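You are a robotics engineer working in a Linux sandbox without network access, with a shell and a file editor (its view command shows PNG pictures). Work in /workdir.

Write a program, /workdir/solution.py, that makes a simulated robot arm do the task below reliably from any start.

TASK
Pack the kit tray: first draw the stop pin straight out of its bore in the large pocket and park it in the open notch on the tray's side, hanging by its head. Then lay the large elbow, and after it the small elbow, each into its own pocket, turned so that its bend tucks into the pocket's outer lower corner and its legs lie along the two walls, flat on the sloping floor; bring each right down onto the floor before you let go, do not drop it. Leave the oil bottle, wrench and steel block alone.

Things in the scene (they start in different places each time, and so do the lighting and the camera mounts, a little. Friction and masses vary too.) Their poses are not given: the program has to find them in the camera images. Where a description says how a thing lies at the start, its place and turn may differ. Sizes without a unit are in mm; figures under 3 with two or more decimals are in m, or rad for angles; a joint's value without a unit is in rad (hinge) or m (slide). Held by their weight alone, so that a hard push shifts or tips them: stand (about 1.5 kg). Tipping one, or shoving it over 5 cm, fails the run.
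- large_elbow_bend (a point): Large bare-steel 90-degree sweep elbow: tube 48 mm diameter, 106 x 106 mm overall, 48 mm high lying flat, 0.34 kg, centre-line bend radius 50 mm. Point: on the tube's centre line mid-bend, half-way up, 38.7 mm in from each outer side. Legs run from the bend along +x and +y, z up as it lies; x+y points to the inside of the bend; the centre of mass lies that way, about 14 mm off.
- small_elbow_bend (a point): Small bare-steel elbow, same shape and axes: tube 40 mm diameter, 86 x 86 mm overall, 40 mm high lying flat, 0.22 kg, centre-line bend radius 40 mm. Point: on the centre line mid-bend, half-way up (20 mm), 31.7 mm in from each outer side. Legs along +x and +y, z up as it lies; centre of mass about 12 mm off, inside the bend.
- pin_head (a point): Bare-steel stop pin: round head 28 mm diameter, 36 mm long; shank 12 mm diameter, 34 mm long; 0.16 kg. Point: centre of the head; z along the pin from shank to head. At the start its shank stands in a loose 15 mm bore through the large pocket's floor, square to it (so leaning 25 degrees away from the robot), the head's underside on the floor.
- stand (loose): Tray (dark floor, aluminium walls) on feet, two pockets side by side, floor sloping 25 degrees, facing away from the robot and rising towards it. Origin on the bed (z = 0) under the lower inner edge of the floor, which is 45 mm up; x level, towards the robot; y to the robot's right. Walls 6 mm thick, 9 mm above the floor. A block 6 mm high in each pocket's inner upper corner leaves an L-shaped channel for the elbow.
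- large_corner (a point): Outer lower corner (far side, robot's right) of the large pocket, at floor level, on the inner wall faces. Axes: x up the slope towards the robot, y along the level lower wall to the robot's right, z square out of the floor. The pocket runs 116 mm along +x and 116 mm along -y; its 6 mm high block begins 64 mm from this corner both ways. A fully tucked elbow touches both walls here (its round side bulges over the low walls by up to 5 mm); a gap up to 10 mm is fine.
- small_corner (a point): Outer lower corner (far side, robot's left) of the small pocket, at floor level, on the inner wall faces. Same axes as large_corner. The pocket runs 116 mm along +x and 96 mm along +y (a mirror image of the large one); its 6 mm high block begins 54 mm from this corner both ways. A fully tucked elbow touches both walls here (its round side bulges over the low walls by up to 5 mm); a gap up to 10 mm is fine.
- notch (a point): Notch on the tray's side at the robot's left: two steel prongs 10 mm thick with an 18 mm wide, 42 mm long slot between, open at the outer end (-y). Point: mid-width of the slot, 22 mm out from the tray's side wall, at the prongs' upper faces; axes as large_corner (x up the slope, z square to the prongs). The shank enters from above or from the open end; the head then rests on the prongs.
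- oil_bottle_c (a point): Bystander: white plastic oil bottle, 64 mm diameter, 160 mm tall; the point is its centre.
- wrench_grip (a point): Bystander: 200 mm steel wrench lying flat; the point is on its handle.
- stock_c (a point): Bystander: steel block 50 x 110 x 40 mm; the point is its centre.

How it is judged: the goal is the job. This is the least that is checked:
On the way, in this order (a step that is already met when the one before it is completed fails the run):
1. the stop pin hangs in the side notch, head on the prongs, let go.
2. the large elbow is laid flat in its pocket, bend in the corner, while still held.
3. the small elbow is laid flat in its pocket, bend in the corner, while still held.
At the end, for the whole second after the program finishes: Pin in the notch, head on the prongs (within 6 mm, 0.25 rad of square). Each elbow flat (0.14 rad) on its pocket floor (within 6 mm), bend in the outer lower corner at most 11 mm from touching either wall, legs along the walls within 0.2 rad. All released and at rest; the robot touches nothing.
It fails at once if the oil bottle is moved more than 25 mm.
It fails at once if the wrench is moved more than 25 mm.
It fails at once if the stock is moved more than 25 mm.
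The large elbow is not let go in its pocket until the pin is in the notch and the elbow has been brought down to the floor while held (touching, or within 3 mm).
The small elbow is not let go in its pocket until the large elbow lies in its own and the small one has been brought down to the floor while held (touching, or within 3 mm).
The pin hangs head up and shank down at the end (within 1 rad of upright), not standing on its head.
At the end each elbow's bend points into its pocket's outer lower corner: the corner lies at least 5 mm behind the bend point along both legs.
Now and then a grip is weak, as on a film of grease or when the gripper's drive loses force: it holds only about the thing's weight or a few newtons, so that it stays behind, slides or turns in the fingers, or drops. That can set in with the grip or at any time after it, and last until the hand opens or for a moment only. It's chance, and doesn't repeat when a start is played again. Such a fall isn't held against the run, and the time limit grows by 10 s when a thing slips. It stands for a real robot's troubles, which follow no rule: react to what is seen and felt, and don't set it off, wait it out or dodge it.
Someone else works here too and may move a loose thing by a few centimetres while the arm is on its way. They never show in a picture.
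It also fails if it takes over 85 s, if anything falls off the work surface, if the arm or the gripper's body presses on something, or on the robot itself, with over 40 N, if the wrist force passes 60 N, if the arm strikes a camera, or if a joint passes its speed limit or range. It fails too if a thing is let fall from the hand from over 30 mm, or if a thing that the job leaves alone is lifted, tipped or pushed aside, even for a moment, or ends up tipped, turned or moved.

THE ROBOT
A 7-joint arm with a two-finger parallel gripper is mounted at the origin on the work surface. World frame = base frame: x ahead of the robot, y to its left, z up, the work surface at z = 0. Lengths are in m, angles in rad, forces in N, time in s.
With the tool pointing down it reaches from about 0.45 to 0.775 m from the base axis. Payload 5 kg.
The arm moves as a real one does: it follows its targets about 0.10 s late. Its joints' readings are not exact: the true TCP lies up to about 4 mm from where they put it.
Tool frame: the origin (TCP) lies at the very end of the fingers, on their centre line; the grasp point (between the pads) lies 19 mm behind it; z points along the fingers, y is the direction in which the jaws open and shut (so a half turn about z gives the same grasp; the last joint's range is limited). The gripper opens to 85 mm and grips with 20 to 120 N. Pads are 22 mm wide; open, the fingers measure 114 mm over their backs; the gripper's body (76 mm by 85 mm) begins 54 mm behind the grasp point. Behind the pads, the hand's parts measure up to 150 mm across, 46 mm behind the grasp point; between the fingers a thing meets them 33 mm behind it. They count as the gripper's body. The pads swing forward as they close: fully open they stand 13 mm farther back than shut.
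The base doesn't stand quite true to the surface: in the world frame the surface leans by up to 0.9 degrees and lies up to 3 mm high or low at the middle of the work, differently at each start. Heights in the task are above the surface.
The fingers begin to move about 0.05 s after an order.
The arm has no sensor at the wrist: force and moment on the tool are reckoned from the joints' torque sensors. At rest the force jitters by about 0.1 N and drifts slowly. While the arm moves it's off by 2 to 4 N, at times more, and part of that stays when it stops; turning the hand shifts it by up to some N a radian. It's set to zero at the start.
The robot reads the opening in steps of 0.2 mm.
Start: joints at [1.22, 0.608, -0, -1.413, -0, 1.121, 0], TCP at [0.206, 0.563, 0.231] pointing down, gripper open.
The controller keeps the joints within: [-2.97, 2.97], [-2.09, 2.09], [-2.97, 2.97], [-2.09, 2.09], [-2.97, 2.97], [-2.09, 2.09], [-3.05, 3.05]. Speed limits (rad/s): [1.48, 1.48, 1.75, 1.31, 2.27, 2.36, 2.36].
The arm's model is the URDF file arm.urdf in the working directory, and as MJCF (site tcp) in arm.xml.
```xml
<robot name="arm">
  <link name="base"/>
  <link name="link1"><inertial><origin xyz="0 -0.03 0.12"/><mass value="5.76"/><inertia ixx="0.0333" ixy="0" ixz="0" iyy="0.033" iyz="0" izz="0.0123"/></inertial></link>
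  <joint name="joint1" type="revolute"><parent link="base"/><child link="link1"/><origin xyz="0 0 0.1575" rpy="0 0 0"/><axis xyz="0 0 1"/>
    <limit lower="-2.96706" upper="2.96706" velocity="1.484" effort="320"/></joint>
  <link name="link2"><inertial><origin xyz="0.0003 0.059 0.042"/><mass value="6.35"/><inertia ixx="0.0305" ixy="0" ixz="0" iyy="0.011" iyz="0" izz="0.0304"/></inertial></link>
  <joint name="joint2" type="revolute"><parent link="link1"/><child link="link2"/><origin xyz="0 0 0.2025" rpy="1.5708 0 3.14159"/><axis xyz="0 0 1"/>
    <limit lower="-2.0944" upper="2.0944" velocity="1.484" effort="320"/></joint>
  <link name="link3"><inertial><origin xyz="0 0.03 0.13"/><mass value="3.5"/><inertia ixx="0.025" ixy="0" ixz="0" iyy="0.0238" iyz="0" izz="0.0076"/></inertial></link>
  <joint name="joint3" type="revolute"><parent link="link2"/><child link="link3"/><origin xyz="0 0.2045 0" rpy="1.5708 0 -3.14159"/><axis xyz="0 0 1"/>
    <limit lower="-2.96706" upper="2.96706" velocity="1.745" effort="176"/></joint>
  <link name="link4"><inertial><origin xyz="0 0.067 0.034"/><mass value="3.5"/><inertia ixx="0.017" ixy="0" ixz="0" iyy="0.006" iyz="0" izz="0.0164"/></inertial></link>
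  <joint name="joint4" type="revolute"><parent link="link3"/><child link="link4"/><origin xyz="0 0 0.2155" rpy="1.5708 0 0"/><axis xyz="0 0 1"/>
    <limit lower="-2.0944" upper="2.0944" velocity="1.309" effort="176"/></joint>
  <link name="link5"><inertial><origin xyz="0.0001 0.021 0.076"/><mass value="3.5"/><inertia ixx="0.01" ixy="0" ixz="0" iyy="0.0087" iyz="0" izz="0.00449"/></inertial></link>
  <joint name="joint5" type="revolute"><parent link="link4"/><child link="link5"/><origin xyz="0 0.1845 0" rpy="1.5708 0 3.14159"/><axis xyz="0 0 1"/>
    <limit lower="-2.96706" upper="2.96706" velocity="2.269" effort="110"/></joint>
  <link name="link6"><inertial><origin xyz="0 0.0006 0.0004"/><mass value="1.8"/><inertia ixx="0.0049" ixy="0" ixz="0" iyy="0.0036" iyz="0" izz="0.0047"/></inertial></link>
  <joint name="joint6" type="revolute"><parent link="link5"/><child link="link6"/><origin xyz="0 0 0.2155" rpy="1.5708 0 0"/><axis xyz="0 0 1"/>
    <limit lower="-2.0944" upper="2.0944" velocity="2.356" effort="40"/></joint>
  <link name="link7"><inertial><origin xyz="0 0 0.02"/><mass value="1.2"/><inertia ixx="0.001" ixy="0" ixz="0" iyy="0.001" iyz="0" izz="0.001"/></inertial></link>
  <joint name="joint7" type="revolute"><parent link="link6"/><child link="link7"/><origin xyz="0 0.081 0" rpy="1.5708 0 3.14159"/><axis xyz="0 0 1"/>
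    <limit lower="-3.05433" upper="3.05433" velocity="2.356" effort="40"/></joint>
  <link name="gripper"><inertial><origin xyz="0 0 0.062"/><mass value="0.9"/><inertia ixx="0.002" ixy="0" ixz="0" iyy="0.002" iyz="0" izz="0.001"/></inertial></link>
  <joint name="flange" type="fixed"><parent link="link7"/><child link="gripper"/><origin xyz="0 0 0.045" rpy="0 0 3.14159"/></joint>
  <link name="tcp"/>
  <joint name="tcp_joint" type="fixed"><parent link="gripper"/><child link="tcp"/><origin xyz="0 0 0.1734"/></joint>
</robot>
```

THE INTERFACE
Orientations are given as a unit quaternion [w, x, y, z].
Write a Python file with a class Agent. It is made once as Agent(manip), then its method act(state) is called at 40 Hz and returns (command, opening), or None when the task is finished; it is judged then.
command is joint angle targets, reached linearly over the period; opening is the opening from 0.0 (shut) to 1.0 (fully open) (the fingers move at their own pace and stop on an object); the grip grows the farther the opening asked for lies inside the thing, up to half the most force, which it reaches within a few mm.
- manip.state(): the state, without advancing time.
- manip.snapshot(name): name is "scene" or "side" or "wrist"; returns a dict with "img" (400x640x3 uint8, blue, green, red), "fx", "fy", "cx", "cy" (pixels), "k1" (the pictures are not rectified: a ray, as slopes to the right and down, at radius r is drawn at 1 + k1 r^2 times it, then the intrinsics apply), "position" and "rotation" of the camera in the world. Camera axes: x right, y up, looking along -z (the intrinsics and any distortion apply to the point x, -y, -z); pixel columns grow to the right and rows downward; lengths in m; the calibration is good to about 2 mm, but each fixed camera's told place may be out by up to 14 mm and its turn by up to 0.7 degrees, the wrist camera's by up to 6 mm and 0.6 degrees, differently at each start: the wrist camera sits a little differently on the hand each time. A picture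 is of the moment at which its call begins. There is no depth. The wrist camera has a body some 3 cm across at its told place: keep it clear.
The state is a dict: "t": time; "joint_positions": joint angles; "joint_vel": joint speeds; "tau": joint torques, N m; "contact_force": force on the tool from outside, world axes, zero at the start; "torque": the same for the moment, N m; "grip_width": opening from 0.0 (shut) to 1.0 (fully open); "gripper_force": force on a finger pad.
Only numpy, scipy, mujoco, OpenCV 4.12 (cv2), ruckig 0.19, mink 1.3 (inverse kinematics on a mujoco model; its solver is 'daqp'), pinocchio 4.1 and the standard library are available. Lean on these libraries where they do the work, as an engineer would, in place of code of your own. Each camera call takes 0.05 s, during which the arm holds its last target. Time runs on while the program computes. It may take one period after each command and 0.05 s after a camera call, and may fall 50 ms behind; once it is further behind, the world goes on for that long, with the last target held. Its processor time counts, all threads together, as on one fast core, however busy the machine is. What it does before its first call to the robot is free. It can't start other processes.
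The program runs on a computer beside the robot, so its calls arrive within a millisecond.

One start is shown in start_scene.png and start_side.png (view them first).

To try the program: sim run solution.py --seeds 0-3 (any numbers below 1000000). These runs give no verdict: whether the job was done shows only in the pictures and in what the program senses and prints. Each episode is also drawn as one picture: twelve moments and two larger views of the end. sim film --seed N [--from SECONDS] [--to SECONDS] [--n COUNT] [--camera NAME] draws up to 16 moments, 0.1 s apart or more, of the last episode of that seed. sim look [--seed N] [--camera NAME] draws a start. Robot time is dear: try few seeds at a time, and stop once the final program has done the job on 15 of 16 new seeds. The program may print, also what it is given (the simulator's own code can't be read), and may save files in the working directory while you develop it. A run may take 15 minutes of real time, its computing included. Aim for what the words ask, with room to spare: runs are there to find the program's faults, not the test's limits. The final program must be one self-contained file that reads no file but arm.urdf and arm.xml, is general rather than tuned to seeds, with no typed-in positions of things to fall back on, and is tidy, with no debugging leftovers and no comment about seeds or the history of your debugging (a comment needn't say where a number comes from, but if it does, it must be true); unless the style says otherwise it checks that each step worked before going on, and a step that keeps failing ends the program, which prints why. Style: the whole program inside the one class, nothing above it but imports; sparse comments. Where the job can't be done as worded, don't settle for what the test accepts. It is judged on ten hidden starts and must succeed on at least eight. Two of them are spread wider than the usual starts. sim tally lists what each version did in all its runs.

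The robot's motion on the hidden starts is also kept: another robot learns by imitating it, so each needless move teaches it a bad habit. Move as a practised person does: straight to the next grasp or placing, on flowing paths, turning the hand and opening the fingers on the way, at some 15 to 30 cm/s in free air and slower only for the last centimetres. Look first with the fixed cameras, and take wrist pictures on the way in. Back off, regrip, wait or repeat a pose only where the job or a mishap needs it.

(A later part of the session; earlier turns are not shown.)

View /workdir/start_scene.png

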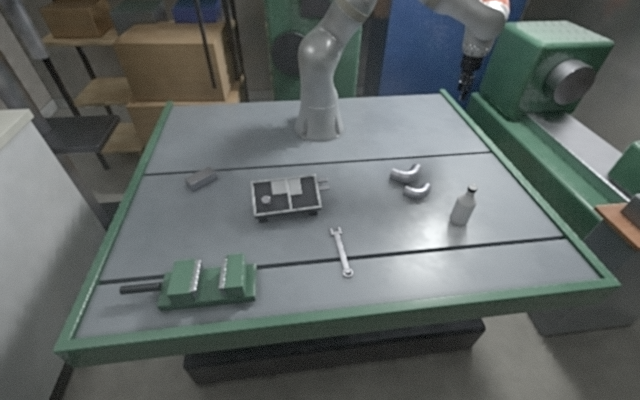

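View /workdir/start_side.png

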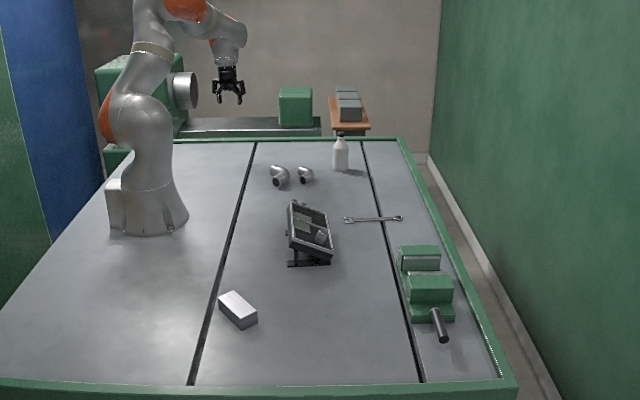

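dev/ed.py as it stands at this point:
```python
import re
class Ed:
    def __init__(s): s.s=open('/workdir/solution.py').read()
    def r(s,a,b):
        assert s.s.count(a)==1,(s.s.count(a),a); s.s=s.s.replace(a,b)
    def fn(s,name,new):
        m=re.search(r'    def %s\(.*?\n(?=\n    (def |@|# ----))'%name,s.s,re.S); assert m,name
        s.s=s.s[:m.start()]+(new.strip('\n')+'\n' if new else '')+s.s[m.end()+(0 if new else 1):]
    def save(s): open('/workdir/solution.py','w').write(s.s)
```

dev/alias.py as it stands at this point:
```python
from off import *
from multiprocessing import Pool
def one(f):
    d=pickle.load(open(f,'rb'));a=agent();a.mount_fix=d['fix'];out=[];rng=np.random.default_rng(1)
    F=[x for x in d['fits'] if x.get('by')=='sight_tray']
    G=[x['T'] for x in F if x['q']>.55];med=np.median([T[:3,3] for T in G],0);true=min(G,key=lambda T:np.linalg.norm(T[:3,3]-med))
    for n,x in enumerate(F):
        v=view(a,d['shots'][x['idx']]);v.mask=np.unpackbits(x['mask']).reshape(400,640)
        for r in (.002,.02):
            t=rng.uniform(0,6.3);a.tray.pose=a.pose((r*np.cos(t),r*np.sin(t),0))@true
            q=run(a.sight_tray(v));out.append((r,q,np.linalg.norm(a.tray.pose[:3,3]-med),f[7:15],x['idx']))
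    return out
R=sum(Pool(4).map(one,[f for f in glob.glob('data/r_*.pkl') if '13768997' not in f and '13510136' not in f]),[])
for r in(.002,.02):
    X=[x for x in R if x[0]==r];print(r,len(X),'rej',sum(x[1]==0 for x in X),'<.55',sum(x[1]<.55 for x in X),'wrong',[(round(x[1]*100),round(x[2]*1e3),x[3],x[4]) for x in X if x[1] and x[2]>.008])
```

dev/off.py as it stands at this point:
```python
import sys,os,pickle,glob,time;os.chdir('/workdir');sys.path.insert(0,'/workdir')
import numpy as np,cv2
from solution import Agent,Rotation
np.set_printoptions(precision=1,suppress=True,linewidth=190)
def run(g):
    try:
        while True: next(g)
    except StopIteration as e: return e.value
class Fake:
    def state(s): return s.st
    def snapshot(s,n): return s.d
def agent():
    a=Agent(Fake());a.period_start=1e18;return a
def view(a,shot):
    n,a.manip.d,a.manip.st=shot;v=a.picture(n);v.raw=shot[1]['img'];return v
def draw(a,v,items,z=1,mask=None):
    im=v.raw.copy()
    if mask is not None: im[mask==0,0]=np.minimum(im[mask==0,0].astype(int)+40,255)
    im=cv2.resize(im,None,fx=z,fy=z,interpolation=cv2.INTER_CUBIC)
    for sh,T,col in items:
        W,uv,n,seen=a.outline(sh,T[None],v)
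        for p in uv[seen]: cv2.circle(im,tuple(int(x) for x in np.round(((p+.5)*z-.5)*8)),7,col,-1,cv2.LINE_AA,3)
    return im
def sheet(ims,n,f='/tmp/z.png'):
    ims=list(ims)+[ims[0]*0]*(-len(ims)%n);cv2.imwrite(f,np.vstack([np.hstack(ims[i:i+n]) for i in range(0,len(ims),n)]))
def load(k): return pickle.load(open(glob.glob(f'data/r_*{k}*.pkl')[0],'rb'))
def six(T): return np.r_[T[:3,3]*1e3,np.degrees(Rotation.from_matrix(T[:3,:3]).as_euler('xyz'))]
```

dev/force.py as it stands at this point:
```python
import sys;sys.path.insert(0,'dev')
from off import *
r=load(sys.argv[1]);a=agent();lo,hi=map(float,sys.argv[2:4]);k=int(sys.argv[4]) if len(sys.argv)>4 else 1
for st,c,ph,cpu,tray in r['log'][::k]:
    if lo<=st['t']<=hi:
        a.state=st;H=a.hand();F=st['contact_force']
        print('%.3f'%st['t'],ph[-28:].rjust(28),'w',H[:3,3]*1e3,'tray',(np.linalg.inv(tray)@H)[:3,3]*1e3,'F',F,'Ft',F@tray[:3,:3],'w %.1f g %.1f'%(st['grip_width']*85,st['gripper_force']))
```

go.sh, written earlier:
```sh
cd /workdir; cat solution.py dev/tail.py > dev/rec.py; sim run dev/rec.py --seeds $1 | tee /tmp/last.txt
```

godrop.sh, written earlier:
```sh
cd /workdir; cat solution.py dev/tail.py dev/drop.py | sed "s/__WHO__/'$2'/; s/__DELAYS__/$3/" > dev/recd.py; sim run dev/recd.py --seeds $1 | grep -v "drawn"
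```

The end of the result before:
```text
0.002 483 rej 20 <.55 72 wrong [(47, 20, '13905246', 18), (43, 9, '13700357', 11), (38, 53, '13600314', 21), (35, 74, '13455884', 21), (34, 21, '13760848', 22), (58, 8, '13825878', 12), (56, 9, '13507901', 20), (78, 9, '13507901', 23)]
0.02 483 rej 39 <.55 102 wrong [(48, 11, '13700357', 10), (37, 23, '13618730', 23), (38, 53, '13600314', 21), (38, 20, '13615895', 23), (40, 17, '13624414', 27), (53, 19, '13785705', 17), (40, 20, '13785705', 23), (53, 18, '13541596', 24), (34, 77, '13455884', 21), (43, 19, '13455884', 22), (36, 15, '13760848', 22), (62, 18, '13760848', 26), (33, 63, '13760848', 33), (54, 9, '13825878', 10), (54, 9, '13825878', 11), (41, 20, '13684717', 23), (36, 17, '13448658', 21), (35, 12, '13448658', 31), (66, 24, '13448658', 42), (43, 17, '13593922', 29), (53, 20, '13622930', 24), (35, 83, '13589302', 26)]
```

```bash
cd /workdir/dev && export OPENBLAS_NUM_THREADS=1; cat > /tmp/e.py <<'E'
import sys;sys.path.insert(0,'/workdir/dev')
from ed import Ed
e=Ed()
e.r('''        if quality < 0.33:
            return 0.0
        self.tray.pose = pose
''','''        surprising = self.tray.seen_close and np.linalg.norm(pose[:3, 3] - old[:3, 3]) > 0.008
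        if quality < (0.52 if surprising else 0.33):
            return 0.0
        self.tray.pose, self.tray.seen_close = pose, True
''')
e.r('''SimpleNamespace(name="tray", shape=self.tray_shape(0.006), pose=None)''','''SimpleNamespace(name="tray", shape=self.tray_shape(0.006), pose=None, seen_close=False)''')
e.save()
E
python /tmp/e.py; python alias.py; cd ..; bash dev/go.sh 31-32 | grep -v drawn;  bash dev/go.sh 38-41 | grep -v drawn
```

```text
0.002 483 rej 26 <.55 72 wrong [(58, 8, '13825878', 12), (56, 9, '13507901', 20), (78, 9, '13507901', 23)]
0.02 483 rej 73 <.55 102 wrong [(37, 23, '13618730', 23), (38, 20, '13615895', 23), (40, 17, '13624414', 27), (53, 19, '13785705', 17), (40, 20, '13785705', 23), (53, 18, '13541596', 24), (43, 19, '13455884', 22), (62, 18, '13760848', 26), (54, 9, '13825878', 10), (54, 9, '13825878', 11), (41, 20, '13684717', 23), (36, 17, '13448658', 21), (66, 24, '13448658', 42), (43, 17, '13593922', 29), (53, 20, '13622930', 24)]
seed 31: ran (24.77 s)
  peaks (forces smoothed over 0.04 s; joint_speed as a share of its limit): {'wrist_N': 16.21, 'joint_speed': 0.52}; upsets: ['large_elbow was moved 18 mm at 9.7 s']
  printed:
       grip pin room 29 at [ 0.  0. -6.] pitch 0 thing [ 463.1 -315.4   78.2]
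       evidence t=7.4 [(35, 'l', 68, 21), (30, 's', 51, 23), (27, 's', 50, 22), (24, 'l', 52, 22), (18, 's', 67, 21), (13, 's', 28, -1), (12, 's', 68, 10)]
       grip large elbow room 25 at [  0.    1.2 -16. ] pitch 0 thing [684.7 217.1  30. ]
       grip small elbow room 25 at [  0.    1.6 -12. ] pitch 0 thing [510.1 230.2  19.9]
    The tray is packed.
    key 13421001
seed 32: ran (24.12 s)
  peaks (forces smoothed over 0.04 s; joint_speed as a share of its limit): {'wrist_N': 13.63, 'joint_speed': 0.73}
  printed:
       grip pin room 29 at [ 0.  0. -6.] pitch 0 thing [ 553.1 -249.1   78.2]
       evidence t=7.3 [(30, 's', 58, 13), (28, 'l', 56, 38), (19, 's', 54, 38), (19, 'l', 59, 15), (18, 's', 53, -9), (17, 's', 58, -13), (15, 'l', 57, -13)]
       grip large elbow room 7 at [  5.4   1.2 -11.2] pitch 26 thing [566.6 381.9  25.1]
       grip small elbow room 25 at [  0.    1.6 -12. ] pitch 0 thing [585.3 138.5  19.2]
    The tray is packed.
    key 13700357
2 run
seed 38: ran (23.22 s)
  peaks (forces smoothed over 0.04 s; joint_speed as a share of its limit): {'wrist_N': 23.17, 'joint_speed': 0.8}; upsets: ['large_elbow was moved 34 mm at 2.5 s']
  printed:
       grip pin room 29 at [ 0.  0. -6.] pitch 0 thing [ 556.2 -325.1   78.2]
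       evidence t=7.4 [(48, 'l', 49, 2), (32, 's', 58, 27), (29, 's', 58, 27), (21, 'l', 58, 28), (20, 's', 50, 1), (17, 's', 54, 0), (13, 'l', 59, 36)]
       grip large elbow room 25 at [  0.    1.2 -16. ] pitch 0 thing [497.   29.8  23.9]
       grip small elbow room 13 at [ 2.8  1.6 -9.2] pitch 17 thing [580.9 271.3  13.9]
    The tray is packed.
    key 13312716
seed 39: ran (23.82 s)
  peaks (forces smoothed over 0.04 s; joint_speed as a share of its limit): {'wrist_N': 20.54, 'joint_speed': 0.59}
  printed:
       grip pin room 29 at [ 0.  0. -6.] pitch 0 thing [ 562.  -188.4   78.2]
       evidence t=7.7 [(43, 'l', 40, 35), (34, 's', 51, 26), (25, 's', 40, 36), (25, 'l', 52, 27), (15, 's', 51, -3), (14, 'l', 46, -3), (9, 's', 44, -3)]
       grip large elbow room 25 at [  0.    1.2 -16. ] pitch 0 thing [407.9 354.6  26.4]
       grip small elbow room 25 at [  0.    1.6 -12. ] pitch 0 thing [516.5 262.3  21.4]
    The tray is packed.
    key 13650495
seed 40: ran (26.3 s)
  peaks (forces smoothed over 0.04 s; joint_speed as a share of its limit): {'wrist_N': 22.65, 'joint_speed': 0.71}
  printed:
       grip pin room 29 at [ 0.  0. -6.] pitch 0 thing [ 523.2 -291.1   77.4]
       evidence t=7.3 [(38, 's', 52, 15), (26, 'l', 39, 22), (22, 's', 41, 21), (22, 'l', 53, 17), (14, 's', 62, 40), (10, 'l', 62, 39), (9, 's', 57, -7)]
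       grip large elbow room 25 at [  0.    1.2 -16. ] pitch 0 thing [398.6 220.6  24.2]
       grip small elbow room 25 at [  0.    1.6 -12. ] pitch 0 thing [526.1 153.3  17.7]
    The tray is packed.
    key 13829813
seed 41: ran (23.45 s)
  peaks (forces smoothed over 0.04 s; joint_speed as a share of its limit): {'wrist_N': 16.32, 'joint_speed': 0.61}; upsets: ['large_elbow was moved 15 mm at 2.2 s']
  printed:
       grip pin room 29 at [ 0.  0. -6.] pitch 0 thing [ 550.6 -190.6   76.5]
       evidence t=7.4 [(41, 'l', 55, 12), (37, 's', 53, 38), (25, 's', 52, 13), (24, 's', 54, 14), (22, 'l', 52, 40), (17, 's', 54, -7), (12, 's', 54, -7)]
       grip large elbow room 25 at [  0.    1.2 -16. ] pitch 0 thing [550.4 129.3  20.4]
       grip small elbow room 25 at [  0.    1.6 -12. ] pitch 0 thing [534.9 387.9  16.8]
    The tray is packed.
    key 13415170
4 run
```

```bash
cd /workdir/dev && export OPENBLAS_NUM_THREADS=1; cat > fin.py <<'E'
from off import *
a=agent()
for f in sorted(glob.glob('data/r_*.pkl'),key=os.path.getmtime)[-int(sys.argv[1]):]:
    d=pickle.load(open(f,'rb'));F=[x for x in d['fits'] if x.get('by')=='sight_tray' and x['q']>.33]
    T=d['log'][-1][4];o=f[7:15]
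    for th in a.things[:3]:
        S=np.linalg.inv(T)@d['poses'][th.name];o+=' | %s'%((S[:3,3]-th.seat[:3,3])*1e3).round().astype(int)
        if th is not a.pin:o+='%3.0f°'%np.degrees(np.arccos(min(1,S[:3,1]@th.seat[:3,1])))
    print(o,' y',' '.join('%.0f'%((x['T'][1,3]-F[0]['T'][1,3])*1e3) for x in F),' x',' '.join('%.0f'%((x['T'][0,3]-F[0]['T'][0,3])*1e3) for x in F))
E
python fin.py 18
```

```text
13541596 | [-3  0  0] | [-5 -1  2]  2° | [-3  0  2]  1°  y 0 -0 -0 -1 -1 -1 -1 -1 0 -0 -0  x 0 1 2 0 -0 0 1 2 -1 1 1
13615895 | [-3  0  0] | [-4  0  2]  2° | [-5  0  3]  3°  y 0 -0 -0 -0 0 -0 -0 -0 -0 -0  x 0 1 1 0 -0 1 1 1 -1 -0
13622930 | [-3  0  0] | [-3  0  4]  2° | [-4  0  2]  2°  y 0 -0 0 -0 -1 -2 -2 -1 -1 -0 0 0  x 0 1 1 -0 -1 1 1 1 -1 0 1 0
13608371 | [-3  0  0] | [-5  0  3]  3° | [-4  1  2]  2°  y 0 -0 4 4 3 0 3 4 3 5 5  x 0 2 0 -1 -1 1 2 4 -1 3 1
13825878 | [-4 -2  0] | [-4  1  1]  1° | [-5  2  2]  5°  y 0 -0 5 5 5 0 -0 -1 -1 -2 -1  x 0 -0 -0 -0 0 0 0 1 2 2 1
13388860 | [-3  1  0] | [-2  2  2]  1° | [-3 -1  1]  1°  y 0 0 0 -0 0 0 -0 -0 0 0 1  x 0 1 1 0 -1 -0 1 2 -2 0 0
13729246 | [-4 -1  0] | [-4 -1  2]  1° | [-4  1  0]  4°  y 0 0 4 4 -1 -2 -3 -2 -1 -3 -0  x 0 1 2 0 -1 1 2 4 -2 -1 1
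13421960 | [-3 -3  0] | [-5 -1  2]  3° | [-6  4  2]  7°  y 0 -1 4 4 -2 -5 -5 -1 -5 -6 -1  x 0 0 1 1 1 2 3 4 0 1 2
13684717 | [-3 -1  0] | [-5 -1  2]  2° | [-4 -1  1]  2°  y 0 -0 -0 -1 -1 -1 -1 -1 -2 -2  x 0 1 1 0 -0 -0 1 1 -0 0
13785705 | [-3  0  0] | [-6 -1  2]  3° | [-5  1  2]  5°  y 0 -0 -0 -1 -0 1 -0 0 3 -0 -0  x 0 0 1 -0 -1 0 1 1 -1 -2 -1
13618730 | [-3  0  0] | [-4 -1  1]  2° | [-4  0  1]  3°  y 0 -1 -1 -1 -1 1 -1 -1 58 -1 -1  x 0 1 1 0 -1 1 1 1 -35 -1 -0
13507580 | [-3  1  0] | [-4  1  2]  1° | [-3  0  1]  2°  y 0 0 -0 -0 0 -0 -0 -0 1 1 1  x 0 0 0 -0 -1 -0 1 1 -2 -1 0
13421001 | [-3  0  0] | [-5  0  1]  4° | [-4  0  1]  1°  y 0 -0 -0 -0 0 3 2 2 2 2 2  x 0 1 1 -0 -1 1 2 3 3 -1 0
13700357 | [-3 -1  0] | [-4  1  3]  3° | [-4  2  1]  4°  y 0 -3 -0 -1 -2 -4 -2 -1 -2 -2 -0  x 0 4 1 -0 -1 -0 2 3 -3 -1 1
13415170 | [-3  0  0] | [-4  0  1]  2° | [-3 -1  1]  1°  y 0 0 1 0 1 -0 -0 1 1 2 2  x 0 1 1 -0 -0 1 1 2 -2 -1 0
13312716 | [-3  0  0] | [-5 -1  2]  2° | [-5  1  2]  5°  y 0 0 0 -0 0 -0 -0 0 -1 0  x 0 1 1 -0 -1 0 2 2 -1 0
13650495 | [-3  0  0] | [-4  0  1]  1° | [-3  0  1]  2°  y 0 0 0 0 -0 -2 -1 -1 1 1 1  x 0 1 2 0 0 1 1 2 -0 1 1
13829813 | [-4 -3  0] | [-4  2  3]  1° | [-5  0  1]  3°  y 0 0 5 6 4 1 -1 -0 -2 1 -1 -0 0 0  x 0 2 2 1 0 1 1 2 2 2 0 1 1 0
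```

```bash
cd /workdir/dev && export OPENBLAS_NUM_THREADS=1; cat > lag.py <<'E'
from off import *
a=agent()
for f in sorted(glob.glob('data/r_*.pkl'),key=os.path.getmtime):
    d=pickle.load(open(f,'rb'));F=[x for x in d['fits'] if x.get('by')=='sight_tray' and x['q']>.4][:6];R=[]
    for x in F:
        st=dict(d['shots'][x['idx']][2]);st['joint_positions']=np.array(st['joint_positions'])+.01*np.array(st['joint_vel']);a.state=st
        v=((a.hand()@np.linalg.inv(x['hand'])@x['T'])-x['T'])[:3,3]/.01;R.append((v[1],x['T'][1,3],x['q']))
    R=np.array(R);p=np.polyfit(R[:,0],R[:,1],1)
    print(f[7:15],'tau %.0f ms'%(p[0]*1e3),'q %.2f'%R[:2,2].mean(),'mean %.0f'%d['shots'][1][1]['img'].mean(),'v',R[:,0]*100,'y',(R[:,1]-p[1])*1e3)
E
python lag.py
```

```text
13711524 tau 1 ms q 0.81 mean 101 v [-27.8 -27.   24.   24.6  -0.7 -23.9] y [-0.2 -0.2  0.1  0.3  0.2 -0.6]
13647507 tau -1 ms q 0.81 mean 102 v [-26.1 -27.3  22.1  22.2  -0.6  -0.1] y [ 0.6  0.1  0.2 -0.1 -0.2 -0.5]
13541840 tau 0 ms q 0.80 mean 99 v [-26.6 -27.9  23.3  23.6   0.1 -26.2] y [ 0.4  0.4  0.3 -0.1 -0.3 -0.8]
13587115 tau 0 ms q 0.79 mean 105 v [-27.9 -26.   23.8  24.   -0.3 -24.1] y [ 0.5  0.2  0.2 -0.1 -0.1 -0.7]
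13610574 tau 0 ms q 0.72 mean 108 v [-27.5 -28.1  23.8  24.1  -0.3 -27.4] y [ 0.   0.   0.2 -0.  -0.1 -0.2]
13346041 tau 1 ms q 0.72 mean 101 v [-27.3 -31.3  23.9  24.1  -0.3 -24.4] y [-0.5  0.   0.4  0.1  0.1 -0.5]
13628291 tau 6 ms q 0.76 mean 100 v [-27.2 -32.9  23.9  24.2  -0.2 -22.4] y [-1.4 -1.4  1.3  1.3  0.5 -2.1]
13905246 tau 4 ms q 0.73 mean 99 v [-27.  -26.5  22.8  23.    0.3 -17.8] y [-0.9 -0.9  1.   0.8  0.5 -1.5]
13600314 tau -0 ms q 0.79 mean 101 v [-26.8 -32.3  24.   -0.1  -7.   -2.4] y [ 0.2 -0.2 -0.1  0.4 -0.1 -0.3]
13593922 tau 4 ms q 0.73 mean 101 v [-29.4 -32.6  22.7   0.1  -7.4  -6.7] y [-0.7 -1.6  0.9 -0.1 -0.4 -0. ]
13448658 tau -1 ms q 0.80 mean 102 v [-27.2 -28.3  23.9  -0.1  -7.4  -0. ] y [ 0.5 -0.  -0.2  0.1  0.1 -0.1]
13366479 tau 12 ms q 0.56 mean 98 v [-27.1 -25.   -0.1   0.    1.6  24. ] y [-3.8 -3.5  0.8  0.8  0.9  1.6]
13589302 tau 0 ms q 0.81 mean 99 v [-28.8 -32.8   0.1   0.   -0.9  22.5] y [ 0.  -0.3  0.2  0.2  0.  -0.2]
13768997 tau -39 ms q 0.83 mean 101 v [-28.8 -31.7  17.6  -0.1  -6.1   7.9] y [ 19.   19.   19.   18.5 -29.7 -29.8]
13453863 tau 2 ms q 0.61 mean 101 v [-27.7 -31.2  24.   24.3  -0.1  -3.3] y [-1.2 -0.9  0.1 -0.1  0.4  1.5]
13760848 tau -0 ms q 0.83 mean 98 v [-27.1 -29.9  23.9  -0.   -6.9  -2.1] y [-0.2 -0.1 -0.1 -0.8  1.3  0. ]
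13507901 tau 0 ms q 0.84 mean 101 v [-27.5 -26.5  11.9  23.8   0.    0. ] y [ 0.   0.2  0.2  0.2  0.  -0.7]
13624414 tau -0 ms q 0.72 mean 99 v [-27.6 -29.2  15.   24.   -0.2 -23.6] y [ 0.2  0.2  0.1 -0.3  0.1 -0.1]
13682285 tau 14 ms q 0.50 mean 99 v [-27.8  22.8  23.8  -1.9  -0.7 -24. ] y [-4.5  1.6  4.6  0.3 -0.6 -2.5]
13510136 tau 5 ms q 0.69 mean 101 v [-27.7 -30.5  23.8  24.6  -0.6  -0.1] y [-1.1 -2.   1.1  0.8 -0.3  1. ]
13585916 tau 0 ms q 0.73 mean 96 v [-27.6 -23.8  23.9  21.9  -0.4 -27.2] y [-0.6 -0.4 -0.  -0.1  0.4  0.6]
13455884 tau 0 ms q 0.77 mean 96 v [-27.7 -32.6  24.   24.3  -0.5 -24.3] y [-0.3 -0.1  0.1 -0.1  0.3  0. ]
13616142 tau -0 ms q 0.72 mean 107 v [-28.1 -31.4  23.1  23.1   0.3 -23.5] y [ 0.1 -0.1  0.  -0.2  0.2  0.1]
13541596 tau -0 ms q 0.77 mean 103 v [-28.  -27.   23.9  24.2  -0.1 -21.6] y [ 0.6  0.2  0.2 -0.  -0.3 -0.6]
13615895 tau -0 ms q 0.75 mean 98 v [-27.6 -26.   24.3  11.4  -0.3 -21.8] y [ 0.1  0.  -0.1 -0.1  0.4 -0.3]
13622930 tau 1 ms q 0.82 mean 102 v [-27.  -28.2  24.2  24.5  -0.3 -29.2] y [ 0.4  0.3  0.4  0.2 -0.2 -1.5]
13608371 tau 9 ms q 0.53 mean 97 v [-26.9 -28.2  22.9  23.8   0.2 -15.7] y [-2.3 -2.6  2.2  1.6  1.1 -2.2]
13825878 tau 10 ms q 0.55 mean 100 v [-27.9 -26.7  23.8  24.9  17.5  -0.4] y [-2.4 -2.4  2.7  2.7  2.8 -2.1]
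13388860 tau -0 ms q 0.73 mean 98 v [-27.7 -29.1  24.5  24.8  -0.6 -25. ] y [-0.1  0.   0.  -0.2  0.2  0.1]
13729246 tau 8 ms q 0.61 mean 97 v [-28.4 -28.4  24.4  26.2  -0.4 -22.4] y [-1.1 -1.1  2.6  2.7 -2.5 -2.8]
13421960 tau 10 ms q 0.70 mean 100 v [-27.2 -26.8  23.9  27.1   0.1 -26.5] y [-0.5 -1.4  3.6  3.  -2.6 -5.1]
13684717 tau -0 ms q 0.85 mean 99 v [-26.6 -22.   22.   22.5   0.6 -21.6] y [ 0.6  0.4  0.3 -0.1 -0.4 -0.6]
13785705 tau -1 ms q 0.66 mean 104 v [-27.2 -27.3  23.3  23.7   0.4 -26.1] y [ 0.2 -0.2 -0.2 -0.4  0.   1. ]
13618730 tau -2 ms q 0.84 mean 100 v [-26.7 -27.8  24.1  24.4  -0.1 -25.5] y [ 0.5 -0.2 -0.3 -0.3 -0.4  1.2]
13507580 tau 0 ms q 0.76 mean 103 v [-27.5 -25.7  23.4  23.8   0.2 -27.5] y [ 0.   0.1  0.  -0.2  0.5 -0.5]
13421001 tau -2 ms q 0.78 mean 101 v [-27.1 -26.3  23.9  24.2  -0.1 -24.1] y [-0.3 -0.3 -0.4 -0.7 -0.1  2.6]
13700357 tau 2 ms q 0.51 mean 94 v [-28.4  24.4  25.6  -0.2 -26.2 -26.4] y [ 1.3  0.9  0.3 -0.2 -2.2 -0.8]
13415170 tau 1 ms q 0.76 mean 93 v [-28.6 -29.   22.8  23.2   0.4 -27.8] y [-0.4 -0.   0.2 -0.1  0.5 -0.5]
13312716 tau 0 ms q 0.78 mean 100 v [-27.5 -26.2  23.6  24.    0.2 -17.2] y [-0.1  0.2  0.3 -0.1 -0.  -0.4]
13650495 tau 1 ms q 0.79 mean 96 v [-27.5 -27.3  24.3  24.5  -0.3 -26.1] y [ 0.2  0.2  0.3  0.3 -0.  -1.4]
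13829813 tau 10 ms q 0.56 mean 104 v [-27.6 -28.5  24.4  26.2  17.4  -0.5] y [-2.5 -2.2  2.6  3.1  1.4 -1.3]
```

```bash
cd /workdir/dev && export OPENBLAS_NUM_THREADS=1; cat > /tmp/e.py <<'E'
import sys;sys.path.insert(0,'/workdir/dev')
from ed import Ed
e=Ed()
e.fn('hand','''
    def hand(self, ago=0.0):
        self.probe.update(np.array(self.state["joint_positions"]) - ago * np.array(self.state["joint_vel"]))
        return self.probe.get_transform_frame_to_world("tcp", "site").as_matrix()
''')
e.r("hand=self.hand(), fields={})","hand=self.hand(ago=self.BLUR_LAG), fields={})")
e.r("self.mount_fix @ np.linalg.inv(view.hand) @ camera","self.mount_fix @ np.linalg.inv(self.hand()) @ camera")
e.r('''    FAINT_EDGE = 0.012
''','''    FAINT_EDGE = 0.012
    BLUR_LAG = 0.005  # motion blur trails the camera
''')
e.save()
E
python /tmp/e.py; cd ..; bash dev/godrop.sh 42-44 small "[0.6,1.2,1.7]"; bash dev/godrop.sh 45-47 pin "[0.7,1.1,1.5]"; bash dev/godrop.sh 48-49 large "[0.7,1.3,2.0]"
```

```text
seed 42: ran (33.75 s)
  peaks (forces smoothed over 0.04 s; joint_speed as a share of its limit): {'wrist_N': 20.07, 'joint_speed': 0.78}
  printed:
       grip pin room 29 at [ 0.  0. -6.] pitch 0 thing [ 552.4 -278.2   77.4]
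    5.8 s, pin: it slipped out of the fingers.
       grip pin room 29 at [ 0.  0. -6.] pitch 0 thing [ 556.  -278.2   76.9]
       evidence t=7.8 [(49, 'l', 40, 33), (41, 's', 61, 16), (26, 's', 38, 34), (25, 's', 38, 34), (21, 'l', 62, 16), (20, 's', 40, 31), (16, 's', 79, -4)]
       grip large elbow room 25 at [  0.    1.2 -16. ] pitch 0 thing [400.7 338.3  26.7]
       grip small elbow room 25 at [  0.    1.6 -12. ] pitch 0 thing [618.8 168.8  23.9]
    forced drop at 23.1
    23.6 s, small elbow: it slipped out of the fingers.
       grip small elbow room 25 at [  0.    1.6 -12. ] pitch 0 thing [622.7 137.2  21.1]
    The tray is packed.
    key 13584873
seed 43: ran (30.97 s)
  peaks (forces smoothed over 0.04 s; joint_speed as a share of its limit): {'wrist_N': 23.58, 'joint_speed': 0.8}
  printed:
       grip pin room 29 at [ 0.  0. -6.] pitch 0 thing [ 484.6 -326.8   76.5]
       evidence t=7.0 [(45, 'l', 42, 28), (36, 's', 49, 19), (25, 's', 41, 29), (21, 'l', 49, 18), (20, 's', 41, 29), (14, 'l', 78, 5), (13, 's', 79, 7)]
       grip large elbow room 20 at [  0.    1.2 -16. ] pitch 0 thing [429.9 288.2  20.7]
       grip small elbow room 25 at [  0.    1.6 -12. ] pitch 0 thing [497.  193.9  17.8]
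    forced drop at 20.925
    21.5 s, small elbow: it slipped out of the fingers.
       grip small elbow room 23 at [-3.7  1.6 -7.6] pitch 26 thing [402.1  -5.7  21.1]
    The tray is packed.
    key 13580473
seed 44: ran (27.87 s)
  peaks (forces smoothed over 0.04 s; joint_speed as a share of its limit): {'wrist_N': 14.14, 'joint_speed': 0.75}
  printed:
       grip pin room 29 at [ 0.  0. -6.] pitch 0 thing [ 586.1 -230.9   79.1]
       evidence t=7.1 [(28, 's', 65, 15), (22, 'l', 53, 30), (20, 's', 53, 31), (19, 'l', 66, 15), (17, 's', 54, 31), (17, 'l', 42, -9), (14, 's', 46, -7)]
       grip large elbow room 25 at [  0.    1.2 -16. ] pitch 0 thing [537.1 306.8  25. ]
       grip small elbow room 25 at [  0.    1.6 -12. ] pitch 0 thing [651.1 153.6  20.6]
    forced drop at 19.0
    19.5 s, small elbow: it slipped out of the fingers.
       grip small elbow room 25 at [  0.    1.6 -12. ] pitch 0 thing [654.5 114.2  16.3]
    The tray is packed.
    key 13715805
3 run
seed 45: ran (37.35 s)
  peaks (forces smoothed over 0.04 s; joint_speed as a share of its limit): {'wrist_N': 17.9, 'joint_speed': 0.8}
  printed:
       grip pin room 29 at [ 0.  0. -6.] pitch 0 thing [ 556.5 -336.2   78.2]
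    forced drop at 6.15
    6.7 s, pin: it slipped out of the fingers.
       evidence t=6.9 [(43, 'l', 52, 7), (25, 's', 60, 29), (23, 's', 51, 7), (17, 'l', 80, -5), (17, 'l', 61, 29), (13, 's', 79, -7), (13, 's', 63, 42)]
       grip pin room 26 at [5.4 0.  0. ] pitch 40 thing [ 493.6 -346.1  119.5]
    10.1 s, pin: the pictures do not settle where to go.
       grip pin room 6 at [-8.7  0.   0. ] pitch 83 thing [ 698.7 -261.9   14.4]
       grip large elbow room 25 at [  0.    1.2 -16. ] pitch 0 thing [527.5  75.7  24. ]
       grip small elbow room 25 at [  0.    1.6 -12. ] pitch 0 thing [601.4 292.7  19.6]
    The tray is packed.
    key 13565934
seed 46: ran (29.82 s)
  peaks (forces smoothed over 0.04 s; joint_speed as a share of its limit): {'wrist_N': 15.5, 'joint_speed': 0.8}
  printed:
       grip pin room 29 at [ 0.  0. -6.] pitch 0 thing [ 591.6 -238.2   77.4]
    forced drop at 6.175000000000001
    6.7 s, pin: it slipped out of the fingers.
       evidence t=7.3 [(30, 's', 52, 14), (28, 'l', 47, 20), (24, 's', 48, 21), (23, 's', 48, 21), (19, 's', 50, 15), (16, 'l', 48, -8), (13, 'l', 61, 44)]
       grip pin room 29 at [-3.6  0.   0. ] pitch 54 thing [738.  -48.1  13.5]
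       grip large elbow room 32 at [ 43.4  22.7 -12. ] pitch 0 thing [476.3 205.2  20.9]
       grip small elbow room 25 at [  0.    1.6 -12. ] pitch 0 thing [521.2 149.1  21.9]
    The tray is packed.
    key 13495699
seed 47: ran (44.18 s)
  peaks (forces smoothed over 0.04 s; joint_speed as a share of its limit): {'wrist_N': 22.91, 'joint_speed': 0.8}
  printed:
       grip pin room 30 at [-0.7  0.  -4.7] pitch 9 thing [ 611.8 -253.9   77.4]
    forced drop at 6.65
    7.2 s, pin: it slipped out of the fingers.
       evidence t=7.5 [(33, 'l', 49, 5), (25, 's', 36, 37), (24, 's', 48, 4), (23, 'l', 36, 38), (16, 's', 36, 42), (11, 's', 80, -3), (11, 's', 63, 40)]
       grip pin room 19 at [-3.6  0.   0. ] pitch 54 thing [775.8 -42.1  14.5]
    16.2 s, pin: it met something above the floor.
    20.0 s, pin: it did not stay in its place.
       grip pin room 29 at [ 0.  0. -6.] pitch 0 thing [605.6 -38.7  92.6]
       grip large elbow room 25 at [  0.    1.2 -16. ] pitch 0 thing [490.   54.7  21.5]
       grip small elbow room 25 at [  0.    1.6 -12. ] pitch 0 thing [369.3 372.2  20.2]
    The tray is packed.
    key 13394378
3 run
seed 48: ran (27.87 s)
  peaks (forces smoothed over 0.04 s; joint_speed as a share of its limit): {'wrist_N': 17.7, 'joint_speed': 0.6}; upsets: ['large_elbow was moved 16 mm at 2.0 s']
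  printed:
       grip pin room 30 at [ 0.  0. -6.] pitch 0 thing [ 513.1 -182.1   77.4]
       evidence t=6.7 [(30, 'l', 49, 33), (28, 's', 70, 15), (23, 's', 49, 33), (17, 'l', 70, 15), (15, 's', 79, 8), (14, 'l', 79, 7), (13, 's', 66, 44)]
       grip large elbow room 25 at [  0.    1.2 -16. ] pitch 0 thing [493.1 332.3  17. ]
    forced drop at 12.100000000000001
    12.6 s, large elbow: it slipped out of the fingers.
       grip large elbow room 10 at [  2.2   1.2 -14.6] pitch 9 thing [547.3  68.4  22.9]
       grip small elbow room 25 at [  0.    1.6 -12. ] pitch 0 thing [705.8 152.   18.7]
    The tray is packed.
    key 13878298
seed 49: ran (35.9 s)
  peaks (forces smoothed over 0.04 s; joint_speed as a share of its limit): {'wrist_N': 14.49, 'joint_speed': 0.8}; upsets: ['large_elbow was moved 26 mm at 12.9 s']
  printed:
       grip pin room 29 at [ 0.  0. -6.] pitch 0 thing [ 619.5 -247.2   77.4]
    5.8 s, pin: it slipped out of the fingers.
       grip pin room 29 at [-0.7  0.  -4.7] pitch 9 thing [ 622.5 -254.4   75.7]
       evidence t=7.8 [(31, 'l', 61, 18), (30, 's', 51, 28), (22, 'l', 51, 30), (20, 's', 59, 18), (20, 's', 58, 18), (19, 's', 61, 19), (18, 's', 56, -9)]
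       grip large elbow room 26 at [  2.2   1.2 -14.6] pitch 9 thing [611.8 180.9  27. ]
    forced drop at 16.775
    17.3 s, large elbow: it slipped out of the fingers.
       grip large elbow room 23 at [-43.4  22.7 -12. ] pitch 0 thing [ 732.2 -211.3   21.9]
    21.3 s, large elbow: it slipped out of the fingers.
       grip large elbow room 22 at [-43.4  22.7 -12. ] pitch 0 thing [ 731.5 -210.2   21.7]
       grip small elbow room 25 at [  0.    1.6 -12. ] pitch 0 thing [510.8 288.6  20.3]
    The tray is packed.
    key 13484462
2 run
```

```bash
cd /workdir && export OPENBLAS_NUM_THREADS=1; python - <<'E'
import ast,re
s=open('solution.py').read();t=ast.parse(s)
for n in ast.walk(t):
    if isinstance(n,ast.FunctionDef):
        if len(re.findall(r'\b%s\b'%n.name,s))<2: print('unused fn',n.name)
        names=[x.id for x in ast.walk(n) if isinstance(x,ast.Name) and isinstance(x.ctx,ast.Load)]
        for a in [a.arg for a in n.args.args]+[x.id for x in ast.walk(n) if isinstance(x,ast.Name) and isinstance(x.ctx,ast.Store)]:
            if a not in names and a not in('_','self'): print(n.name,'unused',a)
for c in set(re.findall(r'^    ([A-Z_]+) =',s,re.M)):
    print(c,len(re.findall(c,s))-1,end='; ')
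for k in set(re.findall(r'[ (](\w+)=',s)):
    if not re.search(r'\.%s\b'%k,s): print('kw',k,end=' ')
E
echo; grep -n '#' solution.py; awk 'length>120' solution.py; cd dev; python force.py 13388860 18.3 19.1 2; python force.py 13584873 5.1 5.9 2;  python force.py 13484462 20.6 21.4 2
```

```text
unused fn __init__
unused fn act
CRUISE 3; DOWN 2; NOTCH 2; JAWS 6; UP 12; FAINT_EDGE 2; PERIOD 4; WALL_GAP 2; SPEED_LIMITS 1; BORE 1; TRIES 2; SLOPE 1; BLUR_LAG 1; FINGER_ROOM 3; kw initial_speed kw near_yaw kw endpoint kw lm_damping kw ahead kw keep kw ago kw keepdims kw scalar_first kw key kw scale kw side kw shading kw weights kw position kw axis kw borderMode kw speed kw but kw turn kw force_limit kw reaches 
29:    BLUR_LAG = 0.005  # motion blur trails the camera
30:    # The tray's shape, in its own frame.
79:    # ---- the job ----
166:        self.in_hand[1, 3] = np.linalg.inv(thing.grip.pose)[1, 3]  # the jaws centre it
257:            # A picture taken at speed may be blurred, so it must fit well.
263:    # ---- after a mishap ----
373:    # ---- choosing grips and ways ----
379:            # The hand leans over the head, so that it can stand the pin up.
472:    # ---- motion: overlapping jerk-limited strokes in (x, y, z, tilt x, tilt y, yaw) ----
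477:        model.jnt_range[3, 1] = -0.25  # never stretch the arm straight
595:    # ---- finding things ----
657:        # One corner of the tray looks much like another, so a new place needs a good part of it in view.
736:    # ---- pictures ----
780:        # Corners as (y, z, half-breadth in x), mm.
812:    # ---- fitting outlines to pictures ----
817:            # Shiny steel is told from soft shadows and reflections by its sharp edges.
857:        # A point is hidden if its ray to the eye passes through a cross-section of the tube.
932:        # A true outline has calm background beyond it; grinding marks on the steel have not.
974:    # ---- shapes ----
1030:        # The round side touches a wall at its top edge, 9 mm up.
1033:        # The inner pad bridges the hollow of the bend.
1059:    # ---- geometry ----
18.308                   pick/grasp w [526.4 311.1  12.4] tray [ 142.5 -540.4  -97.7] F [-2.2  0.7  0.9] Ft [ 2.5 -0.2 -0.1] w 64.8 g 0.0
18.358                   pick/grasp w [526.3 311.1  10.3] tray [ 141.7 -540.4  -99.6] F [-1.3  0.7  1. ] Ft [ 1.7 -0.3  0.3] w 57.9 g 0.0
18.408                   pick/grasp w [526.4 311.1   9.4] tray [ 141.3 -540.4 -100.4] F [-1.6  0.5  1.3] Ft [ 2.1 -0.1  0.5] w 50.5 g 0.0
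18.458                   pick/grasp w [526.4 311.2   9. ] tray [ 141.1 -540.5 -100.7] F [-4.2 -0.   4. ] Ft [5.4 1.  1.9] w 43.0 g 1.4
18.508  pick/lift/until_within/tick w [526.7 311.3   9.3] tray [ 141.  -540.7 -100.4] F [-4.  -0.8 13.8] Ft [ 9.1  1.8 11.1] w 40.4 g 52.0
18.558  pick/lift/until_within/tick w [526.7 311.3   9.3] tray [ 141.  -540.7 -100.4] F [-3.  -0.5 13.4] Ft [ 8.1  1.3 11. ] w 40.4 g 52.2
18.608  pick/lift/until_within/tick w [526.6 311.3   9.4] tray [ 141.1 -540.6 -100.3] F [-1.9  0.2  5.2] Ft [3.8 0.2 3.9] w 40.4 g 53.0
18.658  pick/lift/until_within/tick w [526.5 311.2  10. ] tray [ 141.4 -540.5  -99.8] F [-1.6  0.7 -4.2] Ft [-0.2 -0.3 -4.5] w 40.0 g 67.1
18.708  pick/lift/until_within/tick w [526.3 311.1  11.9] tray [ 142.3 -540.4  -98.1] F [-2.   0.4 -4.1] Ft [ 0.1 -0.  -4.6] w 40.0 g 64.4
18.758        pick/lift/glance/tick w [526.2 311.1  15.6] tray [ 143.9 -540.3  -94.8] F [-1.5  0.7 -3.6] Ft [-0.  -0.3 -4. ] w 41.5 g 16.5
18.858 n_hand/sight_in_hand/breathe w [526.5 311.2  28.1] tray [ 148.9 -540.4  -83.3] F [1.6 2.7 0.5] Ft [-0.6 -3.   0.9] w 38.9 g 1.9
18.908         place/travel/breathe w [526.5 311.2  34.4] tray [ 151.5 -540.4  -77.6] F [-1.5  1.3  0.8] Ft [ 1.9 -0.9  0.1] w 32.6 g 1.5
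18.958                     back_off w [526.5 311.2  41.8] tray [ 154.5 -540.3  -70.8] F [-2.4  1.5 -0.6] Ft [ 2.2 -1.  -1.6] w 24.8 g 0.0
19.008                     back_off w [526.5 311.2  49.3] tray [ 157.6 -540.3  -64. ] F [-2.6  1.1 -0.7] Ft [ 2.2 -0.5 -1.7] w 16.8 g 0.0
19.058                     back_off w [526.6 311.1  56.6] tray [ 160.5 -540.1  -57.3] F [-1.4  1.4 -0.9] Ft [ 1.2 -1.1 -1.5] w 22.7 g 0.0
5.100                   pick/grasp w [ 554.3 -276.8   75. ] tray [38.  69.8 14.8] F [-1.  -1.8 -1.7] Ft [ 0.3  1.7 -2. ] w 49.7 g 0.0
5.150                   pick/grasp w [ 553.6 -276.8   73.4] tray [38.  69.8 13.1] F [-0.3 -1.2 -0.7] Ft [ 0.   1.1 -0.8] w 42.5 g 0.0
5.200                   pick/grasp w [ 553.3 -276.9   72.7] tray [38.  69.8 12.4] F [-0.2 -0.9 -0.2] Ft [ 0.2  0.8 -0.3] w 35.0 g 0.0
5.250                   pick/grasp w [ 553.2 -276.9   72.5] tray [38.  69.9 12.1] F [ 2.2 -6.9  6.1] Ft [1.1 7.  6.2] w 27.6 g 5.0
5.300  pick/lift/until_within/tick w [ 553.2 -277.1   72.7] tray [38.  70.1 12.3] F [ 0.4 -2.3  7.2] Ft [2.8 2.4 6.6] w 26.1 g 58.5
5.350  pick/lift/until_within/tick w [ 553.2 -277.1   72.7] tray [38.  70.1 12.3] F [ 0.3 -2.6  7.5] Ft [3.1 2.6 6.9] w 26.1 g 58.5
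5.400  pick/lift/until_within/tick w [ 553.3 -277.1   72.8] tray [38.  70.  12.5] F [-1.1 -3.   2. ] Ft [2.1 2.9 1.2] w 26.1 g 58.8
5.450  pick/lift/until_within/tick w [ 553.5 -277.    73.4] tray [38. 70. 13.] F [-1.8 -2.5 -2.9] Ft [ 0.6  2.3 -3.4] w 26.1 g 59.0
5.500  pick/lift/until_within/tick w [ 554.3 -276.9   75.1] tray [38.1 69.9 14.9] F [-2.1 -3.4 -5.2] Ft [-0.1  3.2 -5.7] w 26.3 g 47.7
5.550  pick/lift/until_within/tick w [ 555.8 -276.7   78.5] tray [38.1 69.9 18.7] F [-2.5 -2.7 -4.6] Ft [ 0.5  2.5 -5.3] w 27.2 g 14.5
5.600        pick/lift/glance/tick w [ 558.1 -276.5   83.4] tray [38.  69.9 24.1] F [-3.3 -3.  -3.4] Ft [ 1.8  2.7 -4.5] w 27.2 g 12.3
5.700 n_hand/sight_in_hand/breathe w [ 564.3 -276.1   96.3] tray [37.9 69.9 38.4] F [ 0.6 -3.8  0.6] Ft [-0.   3.8  0.7] w 25.7 g 0.1
5.750  pick/lift/until_within/tick w [ 566.9 -275.8  102.1] tray [37.9 69.9 44.8] F [-1.5 -2.5 -2.6] Ft [ 0.5  2.4 -3.1] w 17.7 g 0.0
5.800                     back_off w [ 570.1 -275.5  109. ] tray [37.9 69.9 52.4] F [-1.  -2.5 -1.4] Ft [ 0.6  2.4 -1.7] w 9.7 g 0.0
5.850                     back_off w [ 573.4 -275.3  116. ] tray [37.9 69.9 60.1] F [-1.8 -2.3 -0.6] Ft [ 1.6  2.1 -1.4] w 8.2 g 0.0
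5.900                     back_off w [ 576.8 -275.   123.3] tray [37.9 69.9 68.1] F [-2.7 -3.  -1.5] Ft [ 2.   2.8 -2.6] w 15.3 g 0.0
20.600                   pick/grasp w [ 740.1 -259.    15.7] tray [-94.1  80.   13.8] F [ 1.3 -1.2 -0.8] Ft [-1.4  1.2 -0.1] w 74.5 g 0.0
20.650                   pick/grasp w [ 740.1 -259.    12.4] tray [-95.5  80.   10.8] F [ 0.5 -0.9 -0.4] Ft [-0.5  0.9 -0.2] w 72.1 g 0.0
20.700                   pick/grasp w [ 740.1 -259.    10.6] tray [-96.2  80.    9.2] F [ 0.7 -0.5 -0.3] Ft [-0.8  0.5  0. ] w 65.2 g 0.0
20.750                   pick/grasp w [ 740.1 -259.     9.9] tray [-96.6  80.    8.6] F [ 0.6 -0.2  0.7] Ft [-0.3  0.2  0.9] w 58.1 g 0.0
20.800                   pick/grasp w [ 740.2 -259.1    9.7] tray [-96.7  80.    8.4] F [ 0.7 -0.3  1.1] Ft [-0.2  0.4  1.3] w 50.5 g 0.0
20.850  pick/lift/until_within/tick w [ 740.4 -259.1   10.1] tray [-96.8  80.1   8.9] F [ 1.5 -0.   6.6] Ft [1.4 0.  6.6] w 46.0 g 61.4
20.900  pick/lift/until_within/tick w [ 740.5 -259.1   10.1] tray [-96.8  80.1   8.9] F [-0.3  0.8  9. ] Ft [ 4.1 -0.9  8. ] w 46.0 g 61.7
20.950  pick/lift/until_within/tick w [ 740.4 -259.1   10.1] tray [-96.8  80.1   8.9] F [0.4 0.6 6.3] Ft [ 2.3 -0.6  5.8] w 46.0 g 61.6
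21.000  pick/lift/until_within/tick w [ 740.4 -259.1   10.3] tray [-96.6  80.1   9. ] F [ 0.8 -0.  -2.5] Ft [-1.7  0.1 -1.9] w 46.0 g 61.7
21.050  pick/lift/until_within/tick w [ 740.1 -259.    11.3] tray [-96.   80.    9.9] F [ 1.  -0.6 -3.9] Ft [-2.5  0.7 -3.1] w 46.0 g 60.8
21.100  pick/lift/until_within/tick w [ 740.  -259.    14.1] tray [-94.7  79.9  12.3] F [ 1.6 -0.3 -4.8] Ft [-3.5  0.4 -3.7] w 46.9 g 25.9
21.150 n_hand/sight_in_hand/breathe w [ 740.  -259.    18.7] tray [-92.7  79.9  16.4] F [ 2.3 -0.6 -5. ] Ft [-4.2  0.7 -3.5] w 47.1 g 18.8
21.250         place/travel/breathe w [ 740.3 -259.1   31.8] tray [-87.4  80.   28.4] F [ 1.7 -0.9 -1. ] Ft [-1.9  1.  -0.2] w 42.5 g 4.1
21.300                     back_off w [ 740.3 -259.1   38.8] tray [-84.4  79.9  34.8] F [ 2.2 -0.3 -1.6] Ft [-2.6  0.4 -0.5] w 35.0 g 0.1
21.350                     back_off w [ 740.3 -259.1   46.4] tray [-81.2  79.8  41.7] F [ 1.5  0.2 -2.3] Ft [-2.3 -0.1 -1.5] w 27.2 g 0.0
21.400                     back_off w [ 740.2 -259.1   54.2] tray [-77.8  79.8  48.7] F [ 1.5 -0.2 -1.1] Ft [-1.8  0.2 -0.4] w 33.0 g 0.0
```

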